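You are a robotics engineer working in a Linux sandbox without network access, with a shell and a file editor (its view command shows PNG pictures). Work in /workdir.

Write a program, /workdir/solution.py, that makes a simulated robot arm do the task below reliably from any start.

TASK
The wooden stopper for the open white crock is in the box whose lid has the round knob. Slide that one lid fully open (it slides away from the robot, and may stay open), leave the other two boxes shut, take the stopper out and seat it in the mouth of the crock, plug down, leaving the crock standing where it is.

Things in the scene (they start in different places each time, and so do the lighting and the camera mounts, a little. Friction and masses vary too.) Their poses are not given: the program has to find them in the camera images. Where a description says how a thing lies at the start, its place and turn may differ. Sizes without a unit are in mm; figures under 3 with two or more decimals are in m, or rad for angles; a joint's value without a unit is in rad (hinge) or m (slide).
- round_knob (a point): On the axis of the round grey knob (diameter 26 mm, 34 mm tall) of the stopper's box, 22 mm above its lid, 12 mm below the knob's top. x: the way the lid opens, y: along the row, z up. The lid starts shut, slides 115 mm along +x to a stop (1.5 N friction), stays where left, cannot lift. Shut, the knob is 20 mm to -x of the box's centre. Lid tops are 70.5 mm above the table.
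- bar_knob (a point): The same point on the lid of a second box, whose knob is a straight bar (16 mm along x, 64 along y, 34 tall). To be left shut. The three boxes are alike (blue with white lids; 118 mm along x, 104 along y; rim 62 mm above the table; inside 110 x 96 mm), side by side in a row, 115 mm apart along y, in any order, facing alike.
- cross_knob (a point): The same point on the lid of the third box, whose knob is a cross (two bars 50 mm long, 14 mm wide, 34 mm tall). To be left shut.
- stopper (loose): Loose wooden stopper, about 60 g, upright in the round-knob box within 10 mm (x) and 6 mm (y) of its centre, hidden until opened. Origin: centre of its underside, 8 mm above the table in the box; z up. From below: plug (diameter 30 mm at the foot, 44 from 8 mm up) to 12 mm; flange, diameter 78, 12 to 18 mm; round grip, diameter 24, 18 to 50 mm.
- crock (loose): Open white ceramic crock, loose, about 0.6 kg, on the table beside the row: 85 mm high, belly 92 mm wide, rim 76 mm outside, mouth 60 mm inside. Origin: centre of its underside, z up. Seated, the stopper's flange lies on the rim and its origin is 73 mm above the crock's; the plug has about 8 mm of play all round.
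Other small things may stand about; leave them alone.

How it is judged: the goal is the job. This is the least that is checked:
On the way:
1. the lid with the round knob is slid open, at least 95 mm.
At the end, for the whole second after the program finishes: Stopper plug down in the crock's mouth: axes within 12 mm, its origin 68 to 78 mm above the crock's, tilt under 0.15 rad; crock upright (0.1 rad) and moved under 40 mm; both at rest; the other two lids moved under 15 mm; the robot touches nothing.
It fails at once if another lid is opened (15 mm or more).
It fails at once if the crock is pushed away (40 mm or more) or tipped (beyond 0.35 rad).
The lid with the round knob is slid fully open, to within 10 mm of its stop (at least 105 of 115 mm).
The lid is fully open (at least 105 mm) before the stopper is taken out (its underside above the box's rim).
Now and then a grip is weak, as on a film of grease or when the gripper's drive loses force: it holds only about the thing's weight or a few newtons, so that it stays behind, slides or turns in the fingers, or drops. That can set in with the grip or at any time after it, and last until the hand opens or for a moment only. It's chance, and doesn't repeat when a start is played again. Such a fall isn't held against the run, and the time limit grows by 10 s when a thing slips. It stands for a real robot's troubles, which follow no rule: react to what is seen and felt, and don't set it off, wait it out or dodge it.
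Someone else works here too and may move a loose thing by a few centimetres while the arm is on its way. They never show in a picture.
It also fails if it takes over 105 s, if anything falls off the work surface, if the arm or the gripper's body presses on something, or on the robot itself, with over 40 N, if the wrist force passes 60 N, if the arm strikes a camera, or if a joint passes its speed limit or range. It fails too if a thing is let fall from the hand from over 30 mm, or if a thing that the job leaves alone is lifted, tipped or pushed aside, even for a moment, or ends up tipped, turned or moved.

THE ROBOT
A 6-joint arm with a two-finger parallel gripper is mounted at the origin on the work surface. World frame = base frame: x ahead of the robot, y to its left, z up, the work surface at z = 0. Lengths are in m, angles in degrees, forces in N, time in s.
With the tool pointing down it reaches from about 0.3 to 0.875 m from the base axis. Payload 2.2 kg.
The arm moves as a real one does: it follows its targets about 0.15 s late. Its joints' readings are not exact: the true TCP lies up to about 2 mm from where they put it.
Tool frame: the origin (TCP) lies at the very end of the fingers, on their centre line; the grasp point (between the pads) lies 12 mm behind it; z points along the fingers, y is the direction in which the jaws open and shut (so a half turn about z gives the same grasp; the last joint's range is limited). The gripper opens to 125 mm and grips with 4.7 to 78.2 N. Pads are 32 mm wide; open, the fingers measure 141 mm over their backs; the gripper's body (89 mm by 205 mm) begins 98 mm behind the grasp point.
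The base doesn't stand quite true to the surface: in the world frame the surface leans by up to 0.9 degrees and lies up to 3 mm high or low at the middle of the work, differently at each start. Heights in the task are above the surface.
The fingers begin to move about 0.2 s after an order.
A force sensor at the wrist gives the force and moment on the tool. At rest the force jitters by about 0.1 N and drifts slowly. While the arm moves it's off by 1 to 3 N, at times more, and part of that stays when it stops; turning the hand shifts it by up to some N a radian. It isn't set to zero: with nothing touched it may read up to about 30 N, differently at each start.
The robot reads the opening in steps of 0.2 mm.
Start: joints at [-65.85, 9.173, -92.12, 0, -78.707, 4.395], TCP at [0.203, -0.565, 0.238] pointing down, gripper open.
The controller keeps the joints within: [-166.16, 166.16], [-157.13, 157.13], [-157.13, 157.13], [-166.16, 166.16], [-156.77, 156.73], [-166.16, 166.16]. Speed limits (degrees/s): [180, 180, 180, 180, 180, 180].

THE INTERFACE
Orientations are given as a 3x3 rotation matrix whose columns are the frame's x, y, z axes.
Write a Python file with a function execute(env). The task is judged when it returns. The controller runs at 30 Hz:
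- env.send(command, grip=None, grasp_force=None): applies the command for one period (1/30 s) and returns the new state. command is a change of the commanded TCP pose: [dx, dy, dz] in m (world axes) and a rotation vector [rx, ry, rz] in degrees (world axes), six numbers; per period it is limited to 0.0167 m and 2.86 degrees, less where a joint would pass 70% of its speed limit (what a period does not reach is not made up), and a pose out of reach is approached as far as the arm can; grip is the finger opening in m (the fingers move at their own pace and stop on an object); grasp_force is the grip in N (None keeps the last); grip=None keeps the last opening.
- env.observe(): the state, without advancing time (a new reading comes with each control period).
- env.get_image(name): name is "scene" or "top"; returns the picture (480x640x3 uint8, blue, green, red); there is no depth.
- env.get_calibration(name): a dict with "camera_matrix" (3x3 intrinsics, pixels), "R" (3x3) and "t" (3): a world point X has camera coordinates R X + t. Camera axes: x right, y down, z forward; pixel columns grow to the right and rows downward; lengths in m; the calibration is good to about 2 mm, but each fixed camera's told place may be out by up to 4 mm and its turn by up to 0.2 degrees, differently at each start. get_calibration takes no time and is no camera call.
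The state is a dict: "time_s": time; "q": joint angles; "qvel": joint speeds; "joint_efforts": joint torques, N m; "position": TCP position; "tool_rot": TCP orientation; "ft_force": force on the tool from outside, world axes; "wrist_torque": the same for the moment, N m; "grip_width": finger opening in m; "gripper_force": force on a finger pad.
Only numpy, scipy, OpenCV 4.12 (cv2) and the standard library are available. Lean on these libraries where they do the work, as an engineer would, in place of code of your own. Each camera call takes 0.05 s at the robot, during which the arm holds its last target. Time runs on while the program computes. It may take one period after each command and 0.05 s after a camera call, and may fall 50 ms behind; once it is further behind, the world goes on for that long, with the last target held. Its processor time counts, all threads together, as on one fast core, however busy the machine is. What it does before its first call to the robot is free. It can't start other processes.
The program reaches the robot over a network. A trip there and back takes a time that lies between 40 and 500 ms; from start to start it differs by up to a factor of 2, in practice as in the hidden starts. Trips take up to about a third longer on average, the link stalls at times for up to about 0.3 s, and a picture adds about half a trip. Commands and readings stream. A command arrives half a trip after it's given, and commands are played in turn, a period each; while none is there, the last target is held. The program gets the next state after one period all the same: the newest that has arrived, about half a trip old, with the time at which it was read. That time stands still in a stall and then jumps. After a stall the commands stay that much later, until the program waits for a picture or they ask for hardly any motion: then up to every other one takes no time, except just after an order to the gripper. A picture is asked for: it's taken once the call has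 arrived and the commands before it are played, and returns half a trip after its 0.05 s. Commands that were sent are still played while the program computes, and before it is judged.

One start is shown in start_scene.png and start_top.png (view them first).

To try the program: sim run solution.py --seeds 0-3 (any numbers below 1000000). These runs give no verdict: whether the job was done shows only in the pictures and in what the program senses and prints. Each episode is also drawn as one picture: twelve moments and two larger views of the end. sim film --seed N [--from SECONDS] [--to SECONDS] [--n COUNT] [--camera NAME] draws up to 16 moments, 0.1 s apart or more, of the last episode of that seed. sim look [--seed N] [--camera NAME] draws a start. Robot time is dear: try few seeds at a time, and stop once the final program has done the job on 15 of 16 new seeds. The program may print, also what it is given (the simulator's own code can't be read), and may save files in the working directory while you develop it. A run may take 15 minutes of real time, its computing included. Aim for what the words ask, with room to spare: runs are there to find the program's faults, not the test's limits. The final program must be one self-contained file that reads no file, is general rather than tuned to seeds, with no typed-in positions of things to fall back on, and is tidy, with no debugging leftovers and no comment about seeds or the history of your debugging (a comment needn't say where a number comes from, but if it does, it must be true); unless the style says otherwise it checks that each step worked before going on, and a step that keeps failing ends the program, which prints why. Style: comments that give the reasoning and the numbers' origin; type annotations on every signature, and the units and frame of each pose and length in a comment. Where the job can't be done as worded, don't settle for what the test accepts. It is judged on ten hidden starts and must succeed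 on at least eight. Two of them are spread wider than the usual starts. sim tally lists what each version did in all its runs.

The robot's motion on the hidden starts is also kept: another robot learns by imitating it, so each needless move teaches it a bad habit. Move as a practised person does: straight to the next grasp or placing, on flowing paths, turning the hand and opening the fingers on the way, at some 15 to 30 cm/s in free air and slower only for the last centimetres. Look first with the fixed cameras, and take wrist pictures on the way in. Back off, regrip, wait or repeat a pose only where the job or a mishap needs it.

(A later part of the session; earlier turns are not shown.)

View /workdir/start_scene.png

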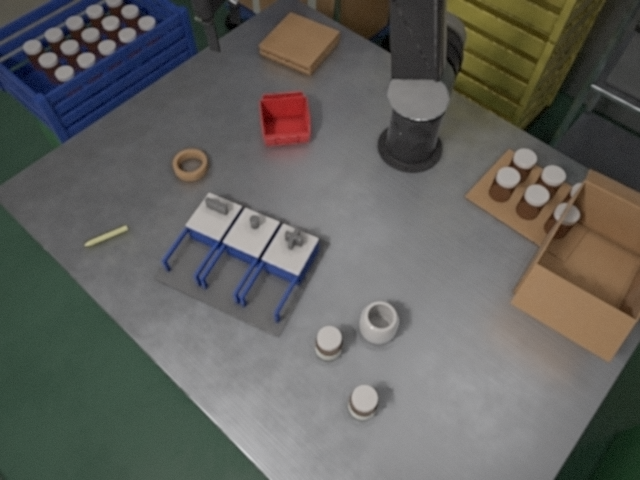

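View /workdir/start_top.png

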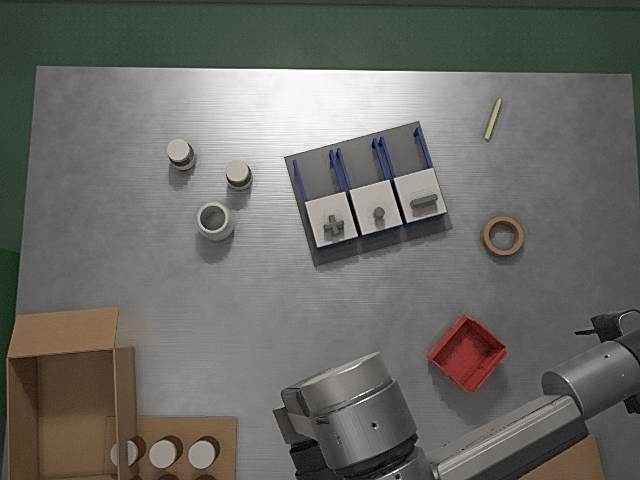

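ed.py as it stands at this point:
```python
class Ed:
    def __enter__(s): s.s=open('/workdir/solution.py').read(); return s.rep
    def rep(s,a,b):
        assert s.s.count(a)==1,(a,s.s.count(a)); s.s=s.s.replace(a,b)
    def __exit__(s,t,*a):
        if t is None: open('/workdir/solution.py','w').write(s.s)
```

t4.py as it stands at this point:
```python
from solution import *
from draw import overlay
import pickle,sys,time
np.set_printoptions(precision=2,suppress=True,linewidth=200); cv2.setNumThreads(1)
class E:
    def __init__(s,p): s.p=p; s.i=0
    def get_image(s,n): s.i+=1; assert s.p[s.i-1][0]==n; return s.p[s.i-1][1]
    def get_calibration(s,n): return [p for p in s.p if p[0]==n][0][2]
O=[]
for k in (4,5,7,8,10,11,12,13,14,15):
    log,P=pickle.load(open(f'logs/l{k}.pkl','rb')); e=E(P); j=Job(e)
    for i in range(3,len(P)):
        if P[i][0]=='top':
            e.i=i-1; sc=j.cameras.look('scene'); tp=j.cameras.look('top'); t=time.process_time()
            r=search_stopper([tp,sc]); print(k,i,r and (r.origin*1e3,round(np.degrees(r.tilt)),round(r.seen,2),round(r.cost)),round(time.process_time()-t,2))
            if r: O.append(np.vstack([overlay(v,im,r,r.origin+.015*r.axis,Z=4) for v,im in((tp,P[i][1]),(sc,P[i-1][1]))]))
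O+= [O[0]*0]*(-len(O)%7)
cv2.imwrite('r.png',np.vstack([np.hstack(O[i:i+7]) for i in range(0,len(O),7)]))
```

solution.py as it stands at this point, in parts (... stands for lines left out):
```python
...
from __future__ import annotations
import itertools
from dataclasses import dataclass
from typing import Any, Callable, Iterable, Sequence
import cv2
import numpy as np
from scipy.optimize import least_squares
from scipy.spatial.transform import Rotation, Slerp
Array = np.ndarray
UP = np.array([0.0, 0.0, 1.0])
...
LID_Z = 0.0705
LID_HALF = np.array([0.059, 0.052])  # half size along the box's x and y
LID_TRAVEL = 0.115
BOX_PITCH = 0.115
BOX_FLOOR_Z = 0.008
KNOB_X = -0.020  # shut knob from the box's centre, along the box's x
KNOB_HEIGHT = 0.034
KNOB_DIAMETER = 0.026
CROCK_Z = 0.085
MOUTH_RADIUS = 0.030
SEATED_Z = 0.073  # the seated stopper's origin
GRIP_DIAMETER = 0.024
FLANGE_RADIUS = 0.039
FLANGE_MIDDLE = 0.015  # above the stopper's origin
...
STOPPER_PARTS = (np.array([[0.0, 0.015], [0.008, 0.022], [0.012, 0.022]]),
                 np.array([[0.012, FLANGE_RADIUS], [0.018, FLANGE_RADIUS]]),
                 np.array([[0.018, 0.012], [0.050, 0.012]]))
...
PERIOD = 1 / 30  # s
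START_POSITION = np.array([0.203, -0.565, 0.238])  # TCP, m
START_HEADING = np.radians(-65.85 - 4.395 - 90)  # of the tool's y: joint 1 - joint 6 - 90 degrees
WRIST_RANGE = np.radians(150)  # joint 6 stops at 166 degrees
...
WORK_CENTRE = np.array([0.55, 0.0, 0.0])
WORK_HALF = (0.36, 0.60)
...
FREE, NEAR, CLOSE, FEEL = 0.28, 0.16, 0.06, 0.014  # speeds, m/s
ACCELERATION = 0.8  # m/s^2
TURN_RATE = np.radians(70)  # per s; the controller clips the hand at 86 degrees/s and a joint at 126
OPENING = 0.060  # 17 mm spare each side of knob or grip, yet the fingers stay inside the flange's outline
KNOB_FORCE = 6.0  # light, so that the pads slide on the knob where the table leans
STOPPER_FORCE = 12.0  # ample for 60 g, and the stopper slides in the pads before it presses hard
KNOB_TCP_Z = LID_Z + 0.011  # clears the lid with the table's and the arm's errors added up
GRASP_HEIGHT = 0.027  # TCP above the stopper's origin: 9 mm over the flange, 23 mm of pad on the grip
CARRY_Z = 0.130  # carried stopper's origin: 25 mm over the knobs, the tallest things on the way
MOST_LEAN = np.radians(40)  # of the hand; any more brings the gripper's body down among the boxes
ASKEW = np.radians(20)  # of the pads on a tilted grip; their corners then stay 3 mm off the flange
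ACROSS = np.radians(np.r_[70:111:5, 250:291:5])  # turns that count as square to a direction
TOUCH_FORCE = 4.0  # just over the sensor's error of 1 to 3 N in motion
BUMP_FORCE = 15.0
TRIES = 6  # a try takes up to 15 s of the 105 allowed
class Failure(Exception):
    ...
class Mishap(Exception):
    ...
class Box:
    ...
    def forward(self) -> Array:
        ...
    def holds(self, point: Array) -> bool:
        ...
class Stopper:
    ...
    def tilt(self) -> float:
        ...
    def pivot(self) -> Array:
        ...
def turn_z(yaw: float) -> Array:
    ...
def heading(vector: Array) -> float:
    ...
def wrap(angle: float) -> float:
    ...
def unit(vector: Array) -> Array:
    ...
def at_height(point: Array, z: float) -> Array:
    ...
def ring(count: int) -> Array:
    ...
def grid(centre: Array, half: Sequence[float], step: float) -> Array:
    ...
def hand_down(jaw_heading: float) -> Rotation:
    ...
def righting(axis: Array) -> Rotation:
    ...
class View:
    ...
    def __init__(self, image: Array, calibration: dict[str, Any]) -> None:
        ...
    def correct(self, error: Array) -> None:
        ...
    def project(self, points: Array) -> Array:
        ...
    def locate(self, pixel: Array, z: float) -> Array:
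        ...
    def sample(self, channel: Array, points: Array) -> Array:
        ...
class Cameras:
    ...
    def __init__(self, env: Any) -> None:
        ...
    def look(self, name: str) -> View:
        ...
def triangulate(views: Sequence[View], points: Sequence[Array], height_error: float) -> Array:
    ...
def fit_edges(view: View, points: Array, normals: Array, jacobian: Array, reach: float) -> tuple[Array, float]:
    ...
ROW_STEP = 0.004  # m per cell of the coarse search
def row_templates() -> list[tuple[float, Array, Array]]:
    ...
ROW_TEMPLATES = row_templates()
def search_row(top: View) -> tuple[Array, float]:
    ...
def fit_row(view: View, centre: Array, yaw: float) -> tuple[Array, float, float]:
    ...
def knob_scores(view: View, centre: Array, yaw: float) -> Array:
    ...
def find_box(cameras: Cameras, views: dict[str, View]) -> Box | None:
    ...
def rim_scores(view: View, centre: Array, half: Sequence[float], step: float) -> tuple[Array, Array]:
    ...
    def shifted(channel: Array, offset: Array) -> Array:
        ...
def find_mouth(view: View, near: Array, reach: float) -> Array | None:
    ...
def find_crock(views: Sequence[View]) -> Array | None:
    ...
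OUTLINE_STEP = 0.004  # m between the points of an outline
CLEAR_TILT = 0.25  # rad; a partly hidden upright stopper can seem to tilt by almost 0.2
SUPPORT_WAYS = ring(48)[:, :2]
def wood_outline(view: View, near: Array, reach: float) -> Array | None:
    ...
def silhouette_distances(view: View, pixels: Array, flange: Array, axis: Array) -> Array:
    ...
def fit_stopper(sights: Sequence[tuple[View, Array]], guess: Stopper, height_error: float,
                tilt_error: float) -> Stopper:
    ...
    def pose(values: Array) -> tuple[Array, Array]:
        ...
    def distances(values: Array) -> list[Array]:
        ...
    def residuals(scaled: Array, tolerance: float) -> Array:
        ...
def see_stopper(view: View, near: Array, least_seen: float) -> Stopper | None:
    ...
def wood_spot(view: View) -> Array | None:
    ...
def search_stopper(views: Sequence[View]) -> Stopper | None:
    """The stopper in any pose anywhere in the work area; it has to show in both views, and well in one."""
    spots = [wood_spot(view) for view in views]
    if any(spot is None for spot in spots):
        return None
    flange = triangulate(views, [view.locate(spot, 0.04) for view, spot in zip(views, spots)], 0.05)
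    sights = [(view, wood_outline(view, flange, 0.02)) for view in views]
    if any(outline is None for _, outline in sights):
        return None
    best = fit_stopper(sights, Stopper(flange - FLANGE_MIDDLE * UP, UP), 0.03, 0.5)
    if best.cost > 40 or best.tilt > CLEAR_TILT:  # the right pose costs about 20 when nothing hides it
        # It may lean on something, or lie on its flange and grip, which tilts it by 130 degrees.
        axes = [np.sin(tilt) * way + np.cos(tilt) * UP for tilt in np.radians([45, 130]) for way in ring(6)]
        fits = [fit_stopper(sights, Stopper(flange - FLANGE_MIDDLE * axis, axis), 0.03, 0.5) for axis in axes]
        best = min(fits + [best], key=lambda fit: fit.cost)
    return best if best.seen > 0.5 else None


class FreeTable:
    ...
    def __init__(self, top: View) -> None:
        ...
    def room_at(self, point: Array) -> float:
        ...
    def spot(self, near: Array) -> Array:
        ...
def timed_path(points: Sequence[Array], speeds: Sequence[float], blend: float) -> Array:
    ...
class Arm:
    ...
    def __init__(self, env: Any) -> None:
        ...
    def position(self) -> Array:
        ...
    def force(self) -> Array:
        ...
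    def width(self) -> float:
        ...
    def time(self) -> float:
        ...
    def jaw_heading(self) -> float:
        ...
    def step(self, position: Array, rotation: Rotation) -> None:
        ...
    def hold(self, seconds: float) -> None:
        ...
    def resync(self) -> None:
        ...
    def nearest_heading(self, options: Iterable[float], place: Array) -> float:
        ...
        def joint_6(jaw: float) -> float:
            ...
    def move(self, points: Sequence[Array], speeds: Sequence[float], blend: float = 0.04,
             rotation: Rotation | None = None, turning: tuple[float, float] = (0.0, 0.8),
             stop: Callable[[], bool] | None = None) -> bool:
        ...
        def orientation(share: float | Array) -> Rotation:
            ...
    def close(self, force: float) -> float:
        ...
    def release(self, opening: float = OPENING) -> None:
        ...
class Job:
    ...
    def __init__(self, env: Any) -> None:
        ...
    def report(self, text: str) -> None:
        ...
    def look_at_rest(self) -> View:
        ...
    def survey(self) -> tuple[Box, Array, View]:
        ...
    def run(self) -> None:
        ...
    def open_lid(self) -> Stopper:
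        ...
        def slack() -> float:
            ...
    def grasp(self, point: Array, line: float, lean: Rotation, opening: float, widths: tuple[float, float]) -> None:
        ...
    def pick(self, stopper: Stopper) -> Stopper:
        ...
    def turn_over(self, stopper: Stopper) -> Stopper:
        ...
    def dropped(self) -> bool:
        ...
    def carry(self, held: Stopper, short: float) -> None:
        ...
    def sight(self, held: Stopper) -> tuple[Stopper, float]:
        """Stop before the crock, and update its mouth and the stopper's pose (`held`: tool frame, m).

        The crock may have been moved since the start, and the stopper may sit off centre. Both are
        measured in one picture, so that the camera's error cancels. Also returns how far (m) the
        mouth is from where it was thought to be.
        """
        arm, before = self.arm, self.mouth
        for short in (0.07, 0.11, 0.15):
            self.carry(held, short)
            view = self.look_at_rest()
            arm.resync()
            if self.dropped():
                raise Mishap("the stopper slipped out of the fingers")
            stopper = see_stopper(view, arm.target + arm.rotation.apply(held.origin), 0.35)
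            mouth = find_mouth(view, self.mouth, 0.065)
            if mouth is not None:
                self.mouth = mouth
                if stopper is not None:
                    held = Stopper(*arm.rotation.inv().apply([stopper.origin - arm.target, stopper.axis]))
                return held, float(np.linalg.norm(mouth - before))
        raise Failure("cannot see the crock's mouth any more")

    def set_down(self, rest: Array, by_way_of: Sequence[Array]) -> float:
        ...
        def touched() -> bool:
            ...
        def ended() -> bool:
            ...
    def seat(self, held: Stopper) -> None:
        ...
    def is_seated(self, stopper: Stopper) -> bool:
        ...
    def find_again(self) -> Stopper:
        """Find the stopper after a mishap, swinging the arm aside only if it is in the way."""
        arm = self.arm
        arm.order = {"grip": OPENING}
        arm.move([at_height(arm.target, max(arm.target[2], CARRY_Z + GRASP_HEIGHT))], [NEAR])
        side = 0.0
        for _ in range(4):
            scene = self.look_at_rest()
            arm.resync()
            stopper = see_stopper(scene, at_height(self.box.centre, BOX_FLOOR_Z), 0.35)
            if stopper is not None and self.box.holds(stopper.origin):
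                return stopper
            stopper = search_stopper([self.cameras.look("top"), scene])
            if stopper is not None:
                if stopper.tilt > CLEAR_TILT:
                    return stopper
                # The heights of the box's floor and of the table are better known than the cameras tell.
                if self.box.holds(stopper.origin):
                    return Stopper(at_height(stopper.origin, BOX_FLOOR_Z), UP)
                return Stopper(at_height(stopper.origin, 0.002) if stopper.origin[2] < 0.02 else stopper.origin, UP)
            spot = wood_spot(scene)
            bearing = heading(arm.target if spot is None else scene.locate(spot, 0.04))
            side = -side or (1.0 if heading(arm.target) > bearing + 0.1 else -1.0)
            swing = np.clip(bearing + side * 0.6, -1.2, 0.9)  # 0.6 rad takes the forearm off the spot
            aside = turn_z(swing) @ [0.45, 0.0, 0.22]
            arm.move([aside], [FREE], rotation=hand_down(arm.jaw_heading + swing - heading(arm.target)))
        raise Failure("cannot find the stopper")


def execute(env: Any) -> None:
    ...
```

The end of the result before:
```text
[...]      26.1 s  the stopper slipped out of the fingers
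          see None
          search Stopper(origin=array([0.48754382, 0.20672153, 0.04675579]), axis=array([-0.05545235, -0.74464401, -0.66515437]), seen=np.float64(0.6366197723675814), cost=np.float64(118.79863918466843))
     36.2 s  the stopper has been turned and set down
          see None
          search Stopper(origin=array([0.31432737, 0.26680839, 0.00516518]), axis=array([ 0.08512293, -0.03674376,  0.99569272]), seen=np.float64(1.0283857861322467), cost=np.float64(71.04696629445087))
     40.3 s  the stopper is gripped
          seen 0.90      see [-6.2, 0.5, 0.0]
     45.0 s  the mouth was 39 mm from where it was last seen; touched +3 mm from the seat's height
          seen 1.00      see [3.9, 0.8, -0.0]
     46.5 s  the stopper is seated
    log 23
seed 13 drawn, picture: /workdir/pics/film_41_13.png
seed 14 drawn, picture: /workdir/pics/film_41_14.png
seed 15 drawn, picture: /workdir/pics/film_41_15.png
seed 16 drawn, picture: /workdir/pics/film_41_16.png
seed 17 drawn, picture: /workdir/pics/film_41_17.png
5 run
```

```bash
cd /workdir; sed -i 's/for k in (4,5,7,8,10,11,12,13,14,15)/for k in map(int,sys.argv[1:])/; s/r=search_stopper(\[tp,sc\])/r=search_stopper([tp,sc]) or LAST[0]/; s/^O=\[\]/O=[]\nimport solution\nLAST=[None];_f=solution.fit_stopper\ndef ff(*a):\n    r=_f(*a)\n    if LAST[0] is None or r.cost<LAST[0].cost: LAST[0]=r\n    ALL.append((round(r.cost),round(np.degrees(r.tilt))))\n    return r\nsolution.fit_stopper=ff/; s/t=time.process_time()$/t=time.process_time(); LAST[0]=None; ALL=[]/; s/round(time.process_time()-t,2))/sorted(ALL)[:7])/' t4.py; python3 t4.py 21 23
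```

View /workdir/r.png

```text
21 5 (array([ 484.24, -110.29,   46.44]), 134, np.float64(0.41), 73) [(73, 134), (74, 135), (83, 133), (87, 130), (89, 44), (90, 45), (94, 53)]
21 7 (array([ 484.02, -110.48,   45.48]), 133, np.float64(0.42), 73) [(73, 133), (73, 135), (86, 134), (87, 43), (87, 130), (88, 44), (93, 35)]
21 9 (array([ 484.06, -110.16,   46.45]), 134, np.float64(0.39), 75) [(75, 134), (76, 135), (84, 135), (85, 44), (85, 132), (86, 44), (94, 51)]
21 11 (array([ 483.89, -110.07,   45.92]), 133, np.float64(0.41), 74) [(74, 133), (74, 134), (85, 128), (90, 43), (90, 44), (91, 127), (94, 48)]
23 4 (array([492.83, 180.34,  24.19]), 47, np.float64(0.59), 93) [(93, 47), (93, 47), (95, 46), (99, 132), (99, 133), (108, 50), (108, 51)]
23 6 (array([489.23, 200.91,  47.89]), 133, np.float64(0.75), 70) [(70, 133), (70, 133), (101, 45), (102, 45), (105, 44), (124, 136), (125, 135)]
23 8 (array([486.2 , 206.5 ,  46.53]), 132, np.float64(0.64), 118) [(118, 132), (125, 128), (129, 65), (131, 141), (137, 41), (137, 45), (138, 38)]
23 10 (array([313.12, 266.72,   5.03]), 5, np.float64(1.04), 69) [(69, 5), (70, 6), (70, 6), (71, 5), (71, 5), (71, 5), (71, 174)]
```

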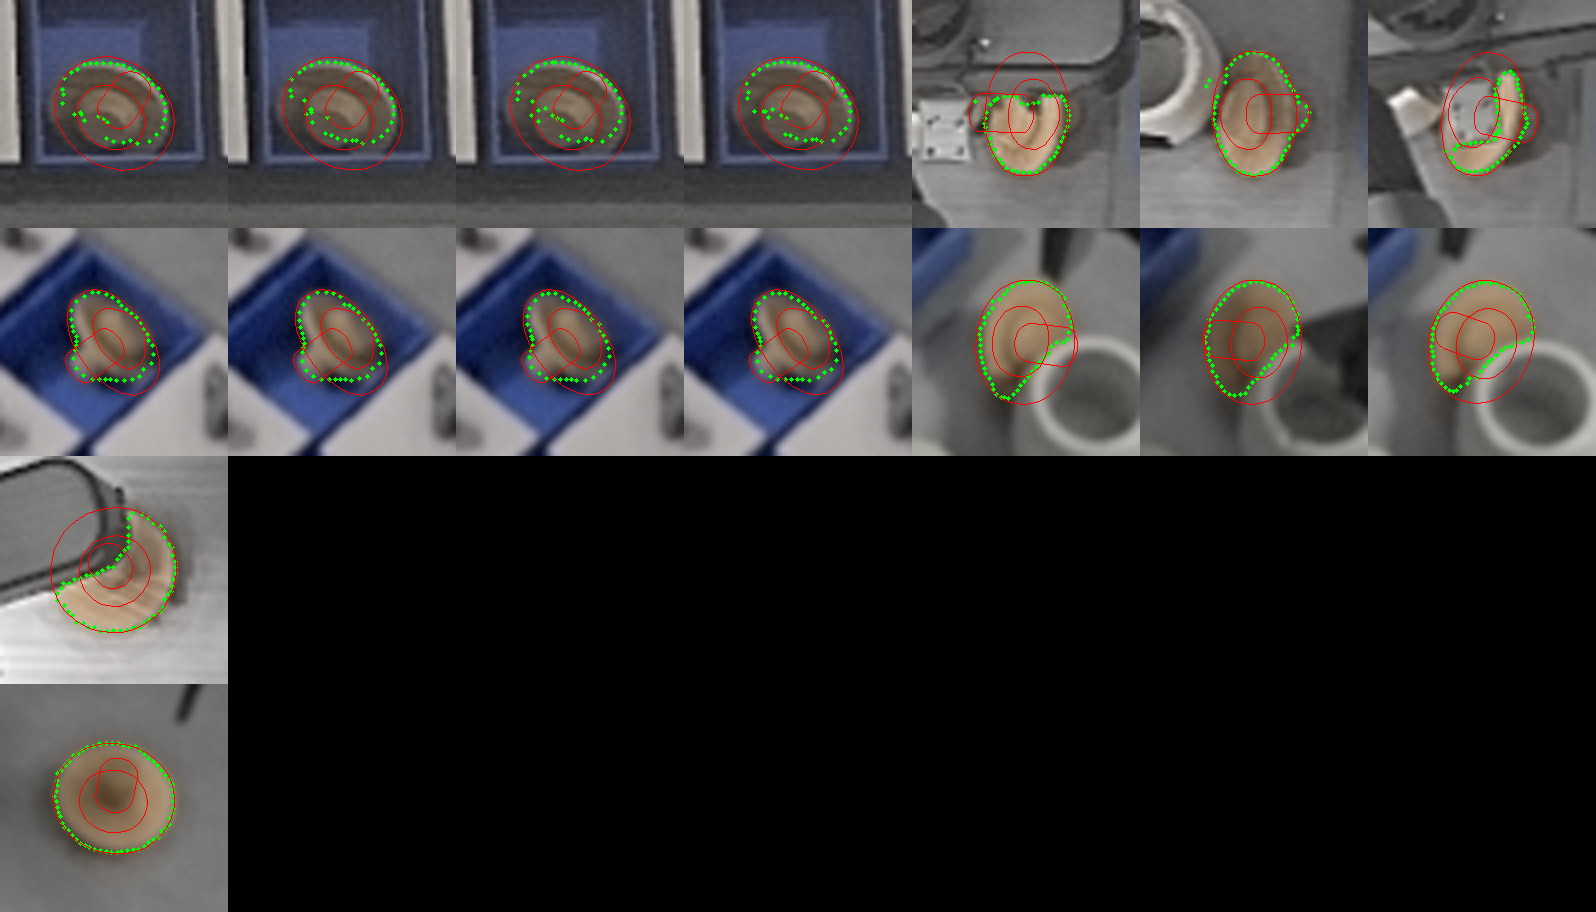

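```bash
cd /workdir; python3 - <<'E'
from ed import Ed
with Ed() as rep:
    rep('''        best = min(fits + [best], key=lambda fit: fit.cost)
    return best if best.seen > 0.5 else None
''','''        # Balanced on its grip it looks much as it does upright, but that is far less likely.
        best = min(fits + [best], key=lambda fit: fit.cost + 15 * (fit.tilt > np.pi - CLEAR_TILT))
    return best if best.seen > 0.35 else None
''')
    rep("it has to show in both views, and well in one","it has to show in both views")
    rep('''            if stopper is not None:
                if stopper.tilt > CLEAR_TILT:
                    return stopper
                # The heights''','''            # With the arm over it, a stopper tilted on its plug looks like one tilted on its grip.
            if stopper is not None and stopper.tilt > CLEAR_TILT and side:
                return stopper
            if stopper is not None and stopper.tilt <= CLEAR_TILT and stopper.seen > 0.6:
                # The heights''')
    rep('''        side = 0.0
''','''        side = 0.0  # to which the arm has swung: 1 left, -1 right, 0 not yet
''')
E
sed -n '/^# -* moving/,$p' solution.py; awk 'length>120' solution.py
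```

```bash
cd /workdir; cat solution.py nohook.py wrap_body.py > dev.py; sim run dev.py --seeds 20-27 | cut -c1-200
```

```text
# ---------------------------------------------------------------- moving

def timed_path(points: Sequence[Array], speeds: Sequence[float], blend: float) -> Array:
    """Positions (world, m), one per period, from rest to rest along `points`.

    Each leg has its speed limit (m/s), and each corner is rounded over `blend` (m) either side.
    """
    legs = [(a, b, speed) for a, b, speed in zip(points, points[1:], speeds) if np.linalg.norm(b - a) > 1e-4]
    if not legs:
        return np.array([points[-1]])
    cuts = [unit(b - a) * min(blend, 0.49 * np.linalg.norm(b - a)) for a, b, _ in legs]
    curves = []  # quadratic Bezier curves: three points, and the speed limits of the two halves
    for k, (a, b, speed) in enumerate(legs):
        first, last = a + cuts[k] * (k > 0), b - cuts[k] * (k < len(legs) - 1)
        curves.append((first, (first + last) / 2, last, speed, speed))
        if k < len(legs) - 1:
            curves.append((last, b, b + cuts[k + 1], speed, legs[k + 1][2]))
    samples, limits = [], []
    for a, b, c, before, after in curves:
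        u = np.linspace(0, 1, 2 + int(np.linalg.norm(c - a) / 0.0005), endpoint=False)[:, None]
        samples.append((1 - u)**2 * a + 2 * u * (1 - u) * b + u**2 * c)
        limits.append(np.where(u[:, 0] < 0.5, before, after))
    path = np.vstack(samples + [legs[-1][1]])
    steps = np.linalg.norm(np.diff(path, axis=0), axis=1)
    bend = np.linalg.norm(np.diff(np.diff(path, axis=0) / steps[:, None], axis=0), axis=1)
    curvature = 2 * bend / (steps[1:] + steps[:-1]) + 1e-6
    square = np.r_[0, np.minimum(np.concatenate(limits)[1:]**2, ACCELERATION / curvature), 0]
    # The speed's square changes by at most 2 a per length, both speeding up and slowing down.
    ramp = 2 * ACCELERATION * np.r_[0, np.cumsum(steps)]
    speed = np.sqrt(np.maximum(0, np.minimum(np.minimum.accumulate(square - ramp) + ramp,
                                             np.minimum.accumulate((square + ramp)[::-1])[::-1] - ramp)))
    times = np.r_[0, np.cumsum(2 * steps / (speed[1:] + speed[:-1]))]
    ticks = np.linspace(0, times[-1], int(np.ceil(times[-1] / PERIOD)) + 1)[1:]
    return np.stack([np.interp(ticks, times, column) for column in path.T], axis=1)


class Arm:
    """Streams TCP targets and keeps the newest reading, which is up to half a second behind them."""

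    def __init__(self, env: Any) -> None:
        self.env = env
        self.target = START_POSITION.copy()  # commanded TCP, world, m
        self.rotation = hand_down(START_HEADING)  # commanded tool orientation, world
        self.order: dict[str, float] = {}  # for the gripper, sent with the next command

    @property
    def position(self) -> Array:
        """The TCP as read (world, m)."""
        return np.array(self.env.observe()["position"])

    @property
    def force(self) -> Array:
        """The wrist force as read, with the sensor's offset (world, N)."""
        return np.array(self.env.observe()["ft_force"])

    @property
    def width(self) -> float:
        """The fingers' opening as read (m)."""
        return float(self.env.observe()["grip_width"])

    @property
    def time(self) -> float:
        """When the newest reading was taken (s)."""
        return float(self.env.observe()["time_s"])

    @property
    def jaw_heading(self) -> float:
        """Heading (rad) of the commanded tool's y."""
        return heading(self.rotation.as_matrix()[:, 1])

    def step(self, position: Array, rotation: Rotation) -> None:
        """Command a TCP pose (world, m) for one period."""
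        turn = (rotation * self.rotation.inv()).as_rotvec(degrees=True)
        self.env.send(np.r_[position - self.target, turn], **self.order)
        self.target, self.rotation, self.order = position.copy(), rotation, {}

    def hold(self, seconds: float) -> None:
        """Keep the target for a time."""
        for _ in range(round(seconds / PERIOD)):
            self.step(self.target, self.rotation)

    def resync(self) -> None:
        """At rest in free air: adopt the pose as read, should commands have been clipped after all."""
        state = self.env.observe()
        if np.abs(state["qvel"]).max() < 2 and np.linalg.norm(self.position - self.target) > 0.006:
            self.target, self.rotation = self.position, Rotation.from_matrix(state["tool_rot"])

    def nearest_heading(self, options: Iterable[float], place: Array) -> float:
        """Of the jaw headings `options` (rad), the one nearest the present that joint 6 allows at `place`.

        Pointing down, joint 6 is the azimuth of `place` (world, m) less the heading less 90 degrees.
        """
        def joint_6(jaw: float) -> float:
            """Its angle (rad) for a heading."""
            return wrap(heading(place) - jaw - np.pi / 2)

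        unturned = wrap(heading(self.target) - self.jaw_heading - np.pi / 2) + heading(place) - heading(self.target)
        return min((jaw for jaw in options if abs(joint_6(jaw)) < WRIST_RANGE),
                   key=lambda jaw: abs(joint_6(jaw) - unturned))

    def move(self, points: Sequence[Array], speeds: Sequence[float], blend: float = 0.04,
             rotation: Rotation | None = None, turning: tuple[float, float] = (0.0, 0.8),
             stop: Callable[[], bool] | None = None) -> bool:
        """Follow `points` (TCP, world, m) at `speeds` (m/s); returns False if `stop` cut it short.

        The hand turns to `rotation` (world) over the `turning` shares of the time.
        """
        path = np.vstack([self.target, timed_path([self.target, *points], speeds, blend)])
        shares = np.linspace(0, 1, len(path))
        slerp = Slerp([0, 1], Rotation.concatenate([self.rotation, self.rotation if rotation is None else rotation]))

        def orientation(share: float | Array) -> Rotation:
            """The tool's (world) at a share of the time, easing in and out."""
            turned = np.interp(share, turning, (0, 1))
            return slerp(turned**2 * (3 - 2 * turned))

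        # What the controller clips is lost, so stretch the time until the base, the hand and their
        # difference all turn slowly enough. The base follows the wrist, roughly 0.25 m behind the TCP.
        turns = orientation(shares)
        wrist = path - turns.apply([0, 0, 0.25])
        base = np.outer(np.diff(np.arctan2(wrist[:, 1], wrist[:, 0])), UP)
        hand = (turns[1:] * turns[:-1].inv()).as_rotvec()
        stretch = max(1.0, np.linalg.norm([base, hand, hand - base], axis=2).max() / (TURN_RATE * PERIOD))
        done, pace, braking = 0.0, shares[1] / stretch, False  # pace: share of the path per period
        while done < 1 and pace > 0:
            done = min(1.0, done + pace + 1e-9)
            position = np.array([np.interp(done, shares, column) for column in path.T])
            speed = np.linalg.norm(position - self.target) / PERIOD
            self.step(position, orientation(done))
            braking = braking or (stop is not None and stop())
            if braking:  # along the path, at twice the usual deceleration
                pace *= 1 - 2 * ACCELERATION * PERIOD / max(speed, 1e-6)
        return not braking

    def close(self, force: float) -> float:
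        """Close the fingers with `force` (N), and return the width (m) at which they stop."""
        self.order = {"grip": 0.0, "grasp_force": force}
        start = width = self.width
        since = self.time
        for _ in range(round(2.5 / PERIOD)):
            self.hold(PERIOD)
            if self.env.observe()["gripper_force"] > 0.9 * force:
                break
            # A weak drive may not reach the force; then the fingers just come to a stand.
            if abs(self.width - width) > 0.0005 or width > start - 0.003:
                width, since = self.width, self.time
            elif self.time - since > 0.05:
                break
        return self.width

    def release(self, opening: float = OPENING) -> None:
        """Open the fingers to `opening` (m), and hold for the 0.2 s they take to start."""
        self.order = {"grip": opening}
        self.hold(0.2)


# ---------------------------------------------------------------- the job

class Job:
    """The steps of the task, and what is known of the scene."""

    def __init__(self, env: Any) -> None:
        self.arm, self.cameras = Arm(env), Cameras(env)
        self.box, self.mouth, self.first_top = self.survey()  # mouth: centre of the crock's, world, m

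    def report(self, text: str) -> None:
        """Print a line of progress."""
        print(f"{self.arm.time:5.1f} s  {text}")

    def look_at_rest(self) -> View:
        """A scene picture, taken once the arm has made up its lag of 0.15 s."""
        self.arm.hold(0.17)
        return self.cameras.look("scene")

    def survey(self) -> tuple[Box, Array, View]:
        """The round-knob box, the crock's mouth (world, m) and the top view, before the arm hides them."""
        for _ in range(3):
            views = {name: self.cameras.look(name) for name in ("top", "scene")}
            box = find_box(self.cameras, views)
            mouth = find_crock(list(views.values()))
            if box is not None and mouth is not None:
                return box, mouth, views["top"]
        raise Failure("cannot make out the " + ("round-knob box" if box is None else "crock"))

    def run(self) -> None:
        """Open the lid, then pick and seat the stopper, fetching it anew after a mishap."""
        stopper = self.open_lid()
        for _ in range(TRIES):
            try:
                if stopper.tilt < MOST_LEAN + ASKEW:
                    self.seat(self.pick(stopper))
                    self.report("the stopper is seated")
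                    return
                stopper = self.turn_over(stopper)
            except Mishap as mishap:
                self.report(str(mishap))
                stopper = self.find_again()
            if self.is_seated(stopper):
                self.report("the stopper has come to rest in its seat")
                return
        raise Failure(f"the stopper is not seated after {TRIES} tries")

    def open_lid(self) -> Stopper:
        """Slide the lid to its stop by the knob, let go, and return the uncovered stopper's pose.

        The jaws close along the slide. So a pad pushes the knob squarely, an error across the slide
        strains nothing, and the hand is already turned to centre the stopper where it has most play.
        """
        arm, box = self.arm, self.box
        knob = at_height(box.centre + KNOB_X * box.forward, KNOB_TCP_Z)
        jaw = arm.nearest_heading([box.yaw, box.yaw + np.pi], knob)
        arm.order = {"grip": OPENING}
        arm.move([knob + 0.065 * UP, knob + 0.015 * UP, knob], [FREE, NEAR, CLOSE], 0.04, hand_down(jaw))
        width = arm.close(KNOB_FORCE)
        # The bar would give 16 mm and the cross 50; a knob met off centre can give some more than 26.
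        if not KNOB_DIAMETER - 0.004 < width < KNOB_DIAMETER + 0.018:
            arm.release()
            raise Failure(f"the fingers closed to {width * 1000:.0f} mm, which is not the round knob")

        def slack() -> float:
            """The knob's distance (m) from the jaws' middle while only one pad touches it."""
            return max(0.0, arm.width - KNOB_DIAMETER) / 2

        shut, rest_force, travel = arm.position @ box.forward + slack(), arm.force, 0.0
        for _ in range(3):
            # 3 mm past the stop makes sure of it; the arm gives way by that much under some 5 N.
            ahead = shut + LID_TRAVEL + 0.003 + (slack() if travel else 0) - arm.target @ box.forward
            end = arm.target + ahead * box.forward
            arm.move([end - min(0.012, ahead / 2) * box.forward, end], [NEAR, CLOSE])
            view = self.look_at_rest()
            travel = arm.position @ box.forward - slack() - shut
            # Closing may have nudged the lid open already; then the stop is felt a little early.
            blocked = (rest_force - arm.force) @ box.forward > TOUCH_FORCE
            if travel > LID_TRAVEL - (0.010 if blocked else 0.002):
                break
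        else:
            arm.release()
            raise Failure(f"the lid sticks after {travel * 1000:.0f} mm")
        # The stop tells the box's place along the slide better than the cameras do.
        felt = (shut + travel - LID_TRAVEL - knob @ box.forward) * box.forward
        box.centre = box.centre + felt
        view.correct(-felt)
        self.mouth = self.mouth + felt
        for error in self.cameras.error.values():
            error -= felt
        arm.release()
        self.report(f"the lid is at its stop, slid {travel * 1000:.0f} mm")
        # If the hand hides the stopper, the box's middle will do: the jaws centre it along the slide,
        # and the pads are wider than its play across.
        middle = at_height(box.centre, BOX_FLOOR_Z)
        stopper = see_stopper(view, middle, 0.3)
        return stopper if stopper is not None and box.holds(stopper.origin) else Stopper(middle, UP)

    def grasp(self, point: Array, line: float, lean: Rotation, opening: float, widths: tuple[float, float]) -> None:
        """Come down to `point` (TCP, world, m) and close on the stopper, to between `widths` (m).

        The jaws lie along the heading `line` (rad), `opening` (m) apart, and the hand is turned from
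        pointing down by `lean` (world).
        """
        arm, back = self.arm, lean.apply(UP)
        rotation = lean * hand_down(arm.nearest_heading([line, line + np.pi], point))
        clear_z = max(LID_Z + KNOB_HEIGHT + 0.018, point[2] + 0.055)  # fingertips over knobs and stopper
        above = point + back * (clear_z - point[2]) / back[2]
        rest_force = arm.force
        arm.order = {"grip": opening}
        if not arm.move([at_height(arm.target, max(clear_z, arm.target[2])), above, point + 0.02 * back, point],
                        [NEAR, FREE, NEAR, CLOSE], 0.02, rotation, (0.0, 0.6),
                        lambda: arm.position[2] < clear_z and arm.force[2] - rest_force[2] > BUMP_FORCE):
            arm.move([above], [NEAR])
            raise Mishap("the fingers met something on the way to the stopper")
        width = arm.close(STOPPER_FORCE)
        if not widths[0] < width < widths[1]:
            arm.release(opening)
            arm.move([above], [NEAR])
            raise Mishap(f"the fingers closed to {width * 1000:.0f} mm, so they missed the stopper")

    def pick(self, stopper: Stopper) -> Stopper:
        """Grasp the stopper by its grip, and return its pose in the tool frame (m)."""
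        arm = self.arm
        if stopper.tilt > 0:  # jaws along the line it leans about, so that the pads lie flat on the grip
            line = heading(stopper.pivot)
        else:
            line = self.box.yaw if self.box.holds(stopper.origin) else arm.jaw_heading
        lean = Rotation.from_rotvec(stopper.pivot * max(0.0, stopper.tilt - ASKEW))
        self.grasp(stopper.origin + GRASP_HEIGHT * stopper.axis, line, lean, OPENING,
                   (GRIP_DIAMETER - 0.006, GRIP_DIAMETER + 0.008))
        self.report("the stopper is gripped")
        return Stopper(*arm.rotation.inv().apply([stopper.origin - arm.target, stopper.axis]))

    def turn_over(self, stopper: Stopper) -> Stopper:
        """Right a stopper whose grip points sideways or down, and return its new pose.

        It is taken by its flange, turned, and set on the flange's edge on a clear bit of table. Its
        weight lies near the flange's middle, so from well short of 90 degrees it rocks onto its plug.
        """
        arm, table, tilt = self.arm, FreeTable(self.first_top), stopper.tilt
        flange = stopper.origin + FLANGE_MIDDLE * stopper.axis
        side = np.cross(stopper.pivot, UP)  # to which the grip points, and so the hand has to lean
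        if (table.room_at(flange) > 0.05 and table.room_at(flange + 0.1 * side) > 0.09
                and 0.3 < np.linalg.norm(flange + 0.2 * side) < 0.8):  # room for fingers, body and wrist
            opening, turn = 2 * FLANGE_RADIUS + 0.022, min(tilt - np.radians(45), 2 * MOST_LEAN)
            lean = Rotation.from_rotvec(stopper.pivot * max(0.0, turn - MOST_LEAN))
            self.grasp(flange - 0.012 * lean.apply(UP), heading(stopper.pivot), lean, opening, (0.070, 0.086))
        else:
            # Among other things the hand stays upright and pinches the flange's highest 13 mm. That
            # stands it about on edge; should it fall back the wrong way, it then lies in the open.
            top = flange + FLANGE_RADIUS * np.cross(stopper.axis, stopper.pivot)
            opening, turn, tilt = 0.050, np.radians(35), np.pi / 2
            self.grasp(at_height((flange + 2 * top) / 3, top[2] - 0.013), heading(side), Rotation.identity(),
                       opening, (0.004, 0.035))
            flange = arm.target - (FLANGE_RADIUS - 0.013) * UP
        spot = table.spot(flange)
        # The hand leans sideways as seen from the base; towards the base, the elbow would meet its stop.
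        swings = heading(spot) - heading(side) + ACROSS
        swing = arm.nearest_heading(arm.jaw_heading + swings, spot) - arm.jaw_heading
        righted = Rotation.from_rotvec(swing * UP) * Rotation.from_rotvec(-stopper.pivot * turn)
        rest_z = FLANGE_RADIUS * np.sin(tilt - turn) + 0.002  # of the flange's middle
        rest = at_height(spot, rest_z) + righted.apply(arm.target - flange)
        high = CARRY_Z + FLANGE_RADIUS + arm.target[2] - flange[2]
        if not arm.move([at_height(arm.target, high), at_height(rest, high), rest + 0.04 * UP], [NEAR, FREE, NEAR],
                        0.04, righted * arm.rotation, (0.25, 0.8), self.dropped):
            raise Mishap("the stopper slipped out of the fingers")
        arm.hold(0.8)  # turning the hand shifts the force reading, which has to be taken anew
        arm.resync()
        self.set_down(rest, [])
        arm.release(opening)
        arm.hold(0.2)  # for it to rock over
        clear = arm.target - 0.07 * arm.rotation.as_matrix()[:, 2]
        arm.move([clear, at_height(clear, CARRY_Z + GRASP_HEIGHT)], [NEAR, NEAR],
                 rotation=hand_down(arm.jaw_heading), turning=(0.3, 1.0))
        self.report("the stopper has been turned and set down")
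        return self.find_again()

    def dropped(self) -> bool:
        """Whether the fingers have closed on nothing."""
        return self.arm.width < 0.003

    def carry(self, held: Stopper, short: float) -> None:
        """Lift the stopper (`held`: tool frame, m) and bring it upright to `short` (m) before the crock.

        Stopping short, with the gripper's long body across the scene camera's line of sight, leaves
        both the stopper and the crock's mouth in view.
        """
        arm = self.arm
        to_camera = unit(at_height(self.cameras.scene_eye - self.mouth, 0))
        back = at_height(arm.target - self.mouth, 0)
        back = unit(back if np.linalg.norm(back) > 0.05 else at_height(self.box.centre - self.mouth, 0))
        place = at_height(self.mouth + short * unit(back - max(0.0, back @ to_camera) * to_camera), CARRY_Z)
        rotation = hand_down(arm.nearest_heading(heading(to_camera) + ACROSS, place))
        rotation = righting(rotation.apply(held.axis)) * rotation
        hover = place - rotation.apply(held.origin)
        risen = at_height(arm.target, max(hover[2], arm.target[2] + 0.03 * (arm.target[2] < hover[2] - 0.01)))
        rise, length = risen[2] - arm.target[2], np.linalg.norm(hover - risen)
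        if not arm.move([risen, hover], [NEAR, FREE], 0.04, rotation,
                        (min(0.4, rise / (rise + length + 1e-6)), 1.0), self.dropped):
            raise Mishap("the stopper slipped out of the fingers")

    def sight(self, held: Stopper) -> tuple[Stopper, float]:
        """Stop before the crock, and update its mouth and the stopper's pose (`held`: tool frame, m).

        The crock may have been moved since the start, and the stopper may sit off centre. Both are
        measured in one picture, so that the camera's error cancels. Also returns how far (m) the
        mouth is from where it was thought to be.
        """
        arm, before = self.arm, self.mouth
        for short in (0.07, 0.11, 0.15):
            self.carry(held, short)
            view = self.look_at_rest()
            arm.resync()
            if self.dropped():
                raise Mishap("the stopper slipped out of the fingers")
            stopper = see_stopper(view, arm.target + arm.rotation.apply(held.origin), 0.35)
            mouth = find_mouth(view, self.mouth, 0.065)
            if mouth is not None:
                self.mouth = mouth
                if stopper is not None:
                    held = Stopper(*arm.rotation.inv().apply([stopper.origin - arm.target, stopper.axis]))
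                return held, float(np.linalg.norm(mouth - before))
        raise Failure("cannot see the crock's mouth any more")

    def set_down(self, rest: Array, by_way_of: Sequence[Array]) -> float:
        """Lower the held stopper until it bears on something; returns how early (m) that is, or -inf.

        `rest` is where the TCP should then be and `by_way_of` leads to above it (world, m). The
        table's lean leaves that height uncertain by about 6 mm. Touch is known half a second late, so
        lower down the target leads the reading by no more than 6 mm: some 25 N, however slow the link.
        """
        arm = self.arm
        rest_force = arm.force

        def touched() -> bool:
            """Whether the stopper is low enough to meet its support, and bears on it."""
            return arm.position[2] < rest[2] + 0.035 and arm.force[2] - rest_force[2] > TOUCH_FORCE

        def ended() -> bool:
            """Whether there is no use in going on down."""
            return touched() or self.dropped()

        arm.move([*by_way_of, *(rest + height * UP for height in (0.018, 0.007, 0.002))],
                 [NEAR] * len(by_way_of) + [NEAR, CLOSE, FEEL], 0.025, stop=ended)
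        lowest = rest[2] - 0.020  # a weak grip lets the fingertips slide on to the flange, 9 mm further
        for _ in range(round(4.0 / PERIOD)):
            if ended():
                break
            z = max(arm.target[2] - FEEL * PERIOD, arm.position[2] - 0.006, lowest)
            arm.step(at_height(arm.target, min(z, arm.target[2])), arm.rotation)
        if self.dropped():
            raise Mishap("the stopper slipped out of the fingers")
        if not touched():
            return -np.inf
        contact = arm.position[2]
        arm.move([at_height(arm.target, contact + 0.001)], [CLOSE])  # take the pressure off
        return contact - rest[2]

    def seat(self, held: Stopper) -> None:
        """Carry the stopper (`held`: tool frame, m) to the crock, set it in, let go and check it."""
        arm = self.arm
        for attempt in range(3):
            held, shift = self.sight(held)
            seated = at_height(self.mouth, SEATED_Z) - arm.rotation.apply(held.origin)
            early = self.set_down(seated, [at_height(seated, arm.target[2] - 0.005)])
            self.report(f"the mouth was {shift * 1000:.0f} mm from where it was last seen; "
                        f"touched {early * 1000:+.0f} mm from the seat's height")
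            # The plug would meet the top of the rim 12 mm early. If a second look shows the crock
            # where it was, the stopper just hangs lower in the fingers than thought.
            if -np.inf < early < 0.008 or (attempt > 0 and shift < 0.008 and early > 0):
                break
        else:
            raise Failure("the stopper does not go into the crock's mouth")
        arm.release()
        arm.move([arm.target + 0.07 * UP], [NEAR])
        stopper = see_stopper(self.cameras.look("scene"), at_height(self.mouth, SEATED_Z), 0.55)
        if stopper is None or not self.is_seated(stopper):
            raise Mishap("the stopper does not look seated")

    def is_seated(self, stopper: Stopper) -> bool:
        """Whether a pose is level in the mouth: 8 mm of play, and some millimetres of camera error."""
        offset = stopper.origin - at_height(self.mouth, SEATED_Z)
        return bool(np.linalg.norm(offset[:2]) < 0.011 and abs(offset[2]) < 0.008 and stopper.tilt < CLEAR_TILT)

    def find_again(self) -> Stopper:
        """Find the stopper after a mishap, swinging the arm aside only if it is in the way."""
        arm = self.arm
        arm.order = {"grip": OPENING}
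        arm.move([at_height(arm.target, max(arm.target[2], CARRY_Z + GRASP_HEIGHT))], [NEAR])
        side = 0.0  # to which the arm has swung: 1 left, -1 right, 0 not yet
        for _ in range(4):
            scene = self.look_at_rest()
            arm.resync()
            stopper = see_stopper(scene, at_height(self.box.centre, BOX_FLOOR_Z), 0.35)
            if stopper is not None and self.box.holds(stopper.origin):
                return stopper
            stopper = search_stopper([self.cameras.look("top"), scene])
            # With the arm over it, a stopper tilted on its plug looks like one tilted on its grip.
            if stopper is not None and stopper.tilt > CLEAR_TILT and side:
                return stopper
            if stopper is not None and stopper.tilt <= CLEAR_TILT and stopper.seen > 0.6:
                # The heights of the box's floor and of the table are better known than the cameras tell.
                if self.box.holds(stopper.origin):
                    return Stopper(at_height(stopper.origin, BOX_FLOOR_Z), UP)
                return Stopper(at_height(stopper.origin, 0.002) if stopper.origin[2] < 0.02 else stopper.origin, UP)
            spot = wood_spot(scene)
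            bearing = heading(arm.target if spot is None else scene.locate(spot, 0.04))
            side = -side or (1.0 if heading(arm.target) > bearing + 0.1 else -1.0)
            swing = np.clip(bearing + side * 0.6, -1.2, 0.9)  # 0.6 rad takes the forearm off the spot
            aside = turn_z(swing) @ [0.45, 0.0, 0.22]
            arm.move([aside], [FREE], rotation=hand_down(arm.jaw_heading + swing - heading(arm.target)))
        raise Failure("cannot find the stopper")


def execute(env: Any) -> None:
    """Do the job, or print why it could not be done."""
    cv2.setNumThreads(1)
    try:
        Job(env).run()
    except Failure as failure:
        print(f"Stopped: {failure}")
```

```text
seed 20: ran (18.57 s, 0.11 s of it while the program computed)
  peaks (forces smoothed over 0.04 s; joint_speed as a share of its limit): {'wrist_N': 21.82, 'joint_speed': 0.35}
  printed:
      6.2 s  the lid is at its stop, slid 114 mm
          seen 0.36      see [-10.5, 0.1, -0.0]
      8.9 s  the stopper is gripped
          seen 0.62      see [-11.6, -6.3, -0.0]
     15.8 s  the mouth was 2 mm from where it was last seen; touched -4 mm from the seat's height
          seen 0.87      see [5.1, 3.1, -0.0]
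     17.1 s  the stopper is seated
    log 25
seed 21: ran (19.97 s, 0.11 s of it while the program computed)
  peaks (forces smoothed over 0.04 s; joint_speed as a share of its limit): {'wrist_N': 21.44, 'joint_speed': 0.34}
  printed:
      7.6 s  the lid is at its stop, slid 115 mm
          seen 0.64      see [-4.3, 6.3, 0.0]
     10.1 s  the stopper is gripped
          seen 0.75      see [5.7, 3.7, 0.0]
     17.1 s  the mouth was 1 mm from where it was last seen; touched +2 mm from the seat's height
          seen 0.96      see [-2.7, -0.4, -0.0]
     18.5 s  the stopper is seated
    log 26
seed 22: ran (19.05 s, 0.14 s of it while the program computed)
  peaks (forces smoothed over 0.04 s; joint_speed as a share of its limit): {'wrist_N': 18.06, 'joint_speed': 0.23}
  printed:
      7.4 s  the lid is at its stop, slid 115 mm
          seen 0.41      see [-8.7, 2.7, -0.0]
     10.1 s  the stopper is gripped
          seen 0.65      see [1.7, -1.5, -0.0]
     16.0 s  the mouth was 1 mm from where it was last seen; touched -1 mm from the seat's height
          seen 0.90      see [0.9, 1.9, 0.0]
     17.6 s  the stopper is seated
    log 24
seed 23: ran (20.24 s, 0.12 s of it while the program computed)
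  peaks (forces smoothed over 0.04 s; joint_speed as a share of its limit): {'wrist_N': 22.6, 'joint_speed': 0.25}
  printed:
      7.7 s  the lid is at its stop, slid 114 mm
          seen 0.41      see [-1.7, 1.5, -0.0]
     10.4 s  the stopper is gripped
          seen 0.73      see [-2.7, -3.4, -0.0]
     17.0 s  the mouth was 0 mm from where it was last seen; touched -2 mm from the seat's height
          seen 0.88      see [3.0, 4.1, -0.0]
     18.7 s  the stopper is seated
    log 27
seed 24: ran (21.46 s, 0.11 s of it while the program computed)
  peaks (forces smoothed over 0.04 s; joint_speed as a share of its limit): {'wrist_N': 27.18, 'joint_speed': 0.28}
  printed:
      6.3 s  the lid is at its stop, slid 115 mm
          seen 0.44      see [-5.7, -4.7, -0.0]
      9.0 s  the stopper is gripped
          seen 0.73      see [-1.3, 1.0, 0.0]
     14.9 s  the mouth was 3 mm from where it was last seen; touched +11 mm from the seat's height
          seen 0.69      see [0.8, 3.3, 0.0]
     18.4 s  the mouth was 0 mm from where it was last seen; touched +10 mm from the seat's height
          seen 0.88      see [-2.7, -2.7, -0.0]
     20.0 s  the stopper is seated
    log 29
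seed 25: ran (18.49 s, 0.13 s of it while the program computed)
  peaks (forces smoothed over 0.04 s; joint_speed as a share of its limit): {'wrist_N': 18.14, 'joint_speed': 0.29}
  printed:
      6.6 s  the lid is at its stop, slid 115 mm
          seen 0.54      see [1.7, -6.7, -0.0]
      9.3 s  the stopper is gripped
          seen 0.60      see [-4.0, -4.8, 0.0]
     15.6 s  the mouth was 1 mm from where it was last seen; touched -1 mm from the seat's height
          seen 0.88      see [1.1, 2.8, 0.0]
     17.0 s  the stopper is seated
    log 28
seed 26: ran (17.49 s, 0.14 s of it while the program computed)
  peaks (forces smoothed over 0.04 s; joint_speed as a share of its limit): {'wrist_N': 18.25, 'joint_speed': 0.22}
  printed:
      6.7 s  the lid is at its stop, slid 115 mm
          seen 0.20      see None
      9.2 s  the stopper is gripped
          seen 0.72      see [-4.9, -3.0, -0.0]
     14.7 s  the mouth was 2 mm from where it was last seen; touched -1 mm from the seat's height
          seen 0.87      see [2.8, 3.7, 0.0]
     16.1 s  the stopper is seated
    log 30
seed 27: ran (22.93 s, 0.18 s of it while the program computed)
  peaks (forces smoothed over 0.04 s; joint_speed as a share of its limit): {'wrist_N': 18.73, 'joint_speed': 0.31}
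  printed:
      7.2 s  the lid is at its stop, slid 112 mm
          seen 0.36      see [-5.2, 4.5, 0.0]
      9.9 s  the stopper is gripped
     11.0 s  the stopper slipped out of the fingers
          seen 0.44      see [-7.6, 4.3, 0.0]
     14.0 s  the stopper is gripped
          seen 0.65      see [-3.0, -3.1, -0.0]
     19.8 s  the mouth was 1 mm from where it was last seen; touched +4 mm from the seat's height
          seen 0.85      see [-1.0, 2.8, 0.0]
     21.4 s  the stopper is seated
    log 31
seed 20 drawn, picture: /workdir/pics/film_49_20.png
seed 21 drawn, picture: /workdir/pics/film_49_21.png
seed 22 drawn, picture: /workdir/pics/film_49_22.png
seed 23 drawn, picture: /workdir/pics/film_49_23.png
seed 24 drawn, picture: /workdir/pics/film_49_24.png
seed 25 drawn, picture: /workdir/pics/film_49_25.png
seed 26 drawn, picture: /workdir/pics/film_49_26.png
seed 27 drawn, picture: /workdir/pics/film_49_27.png
8 run
```

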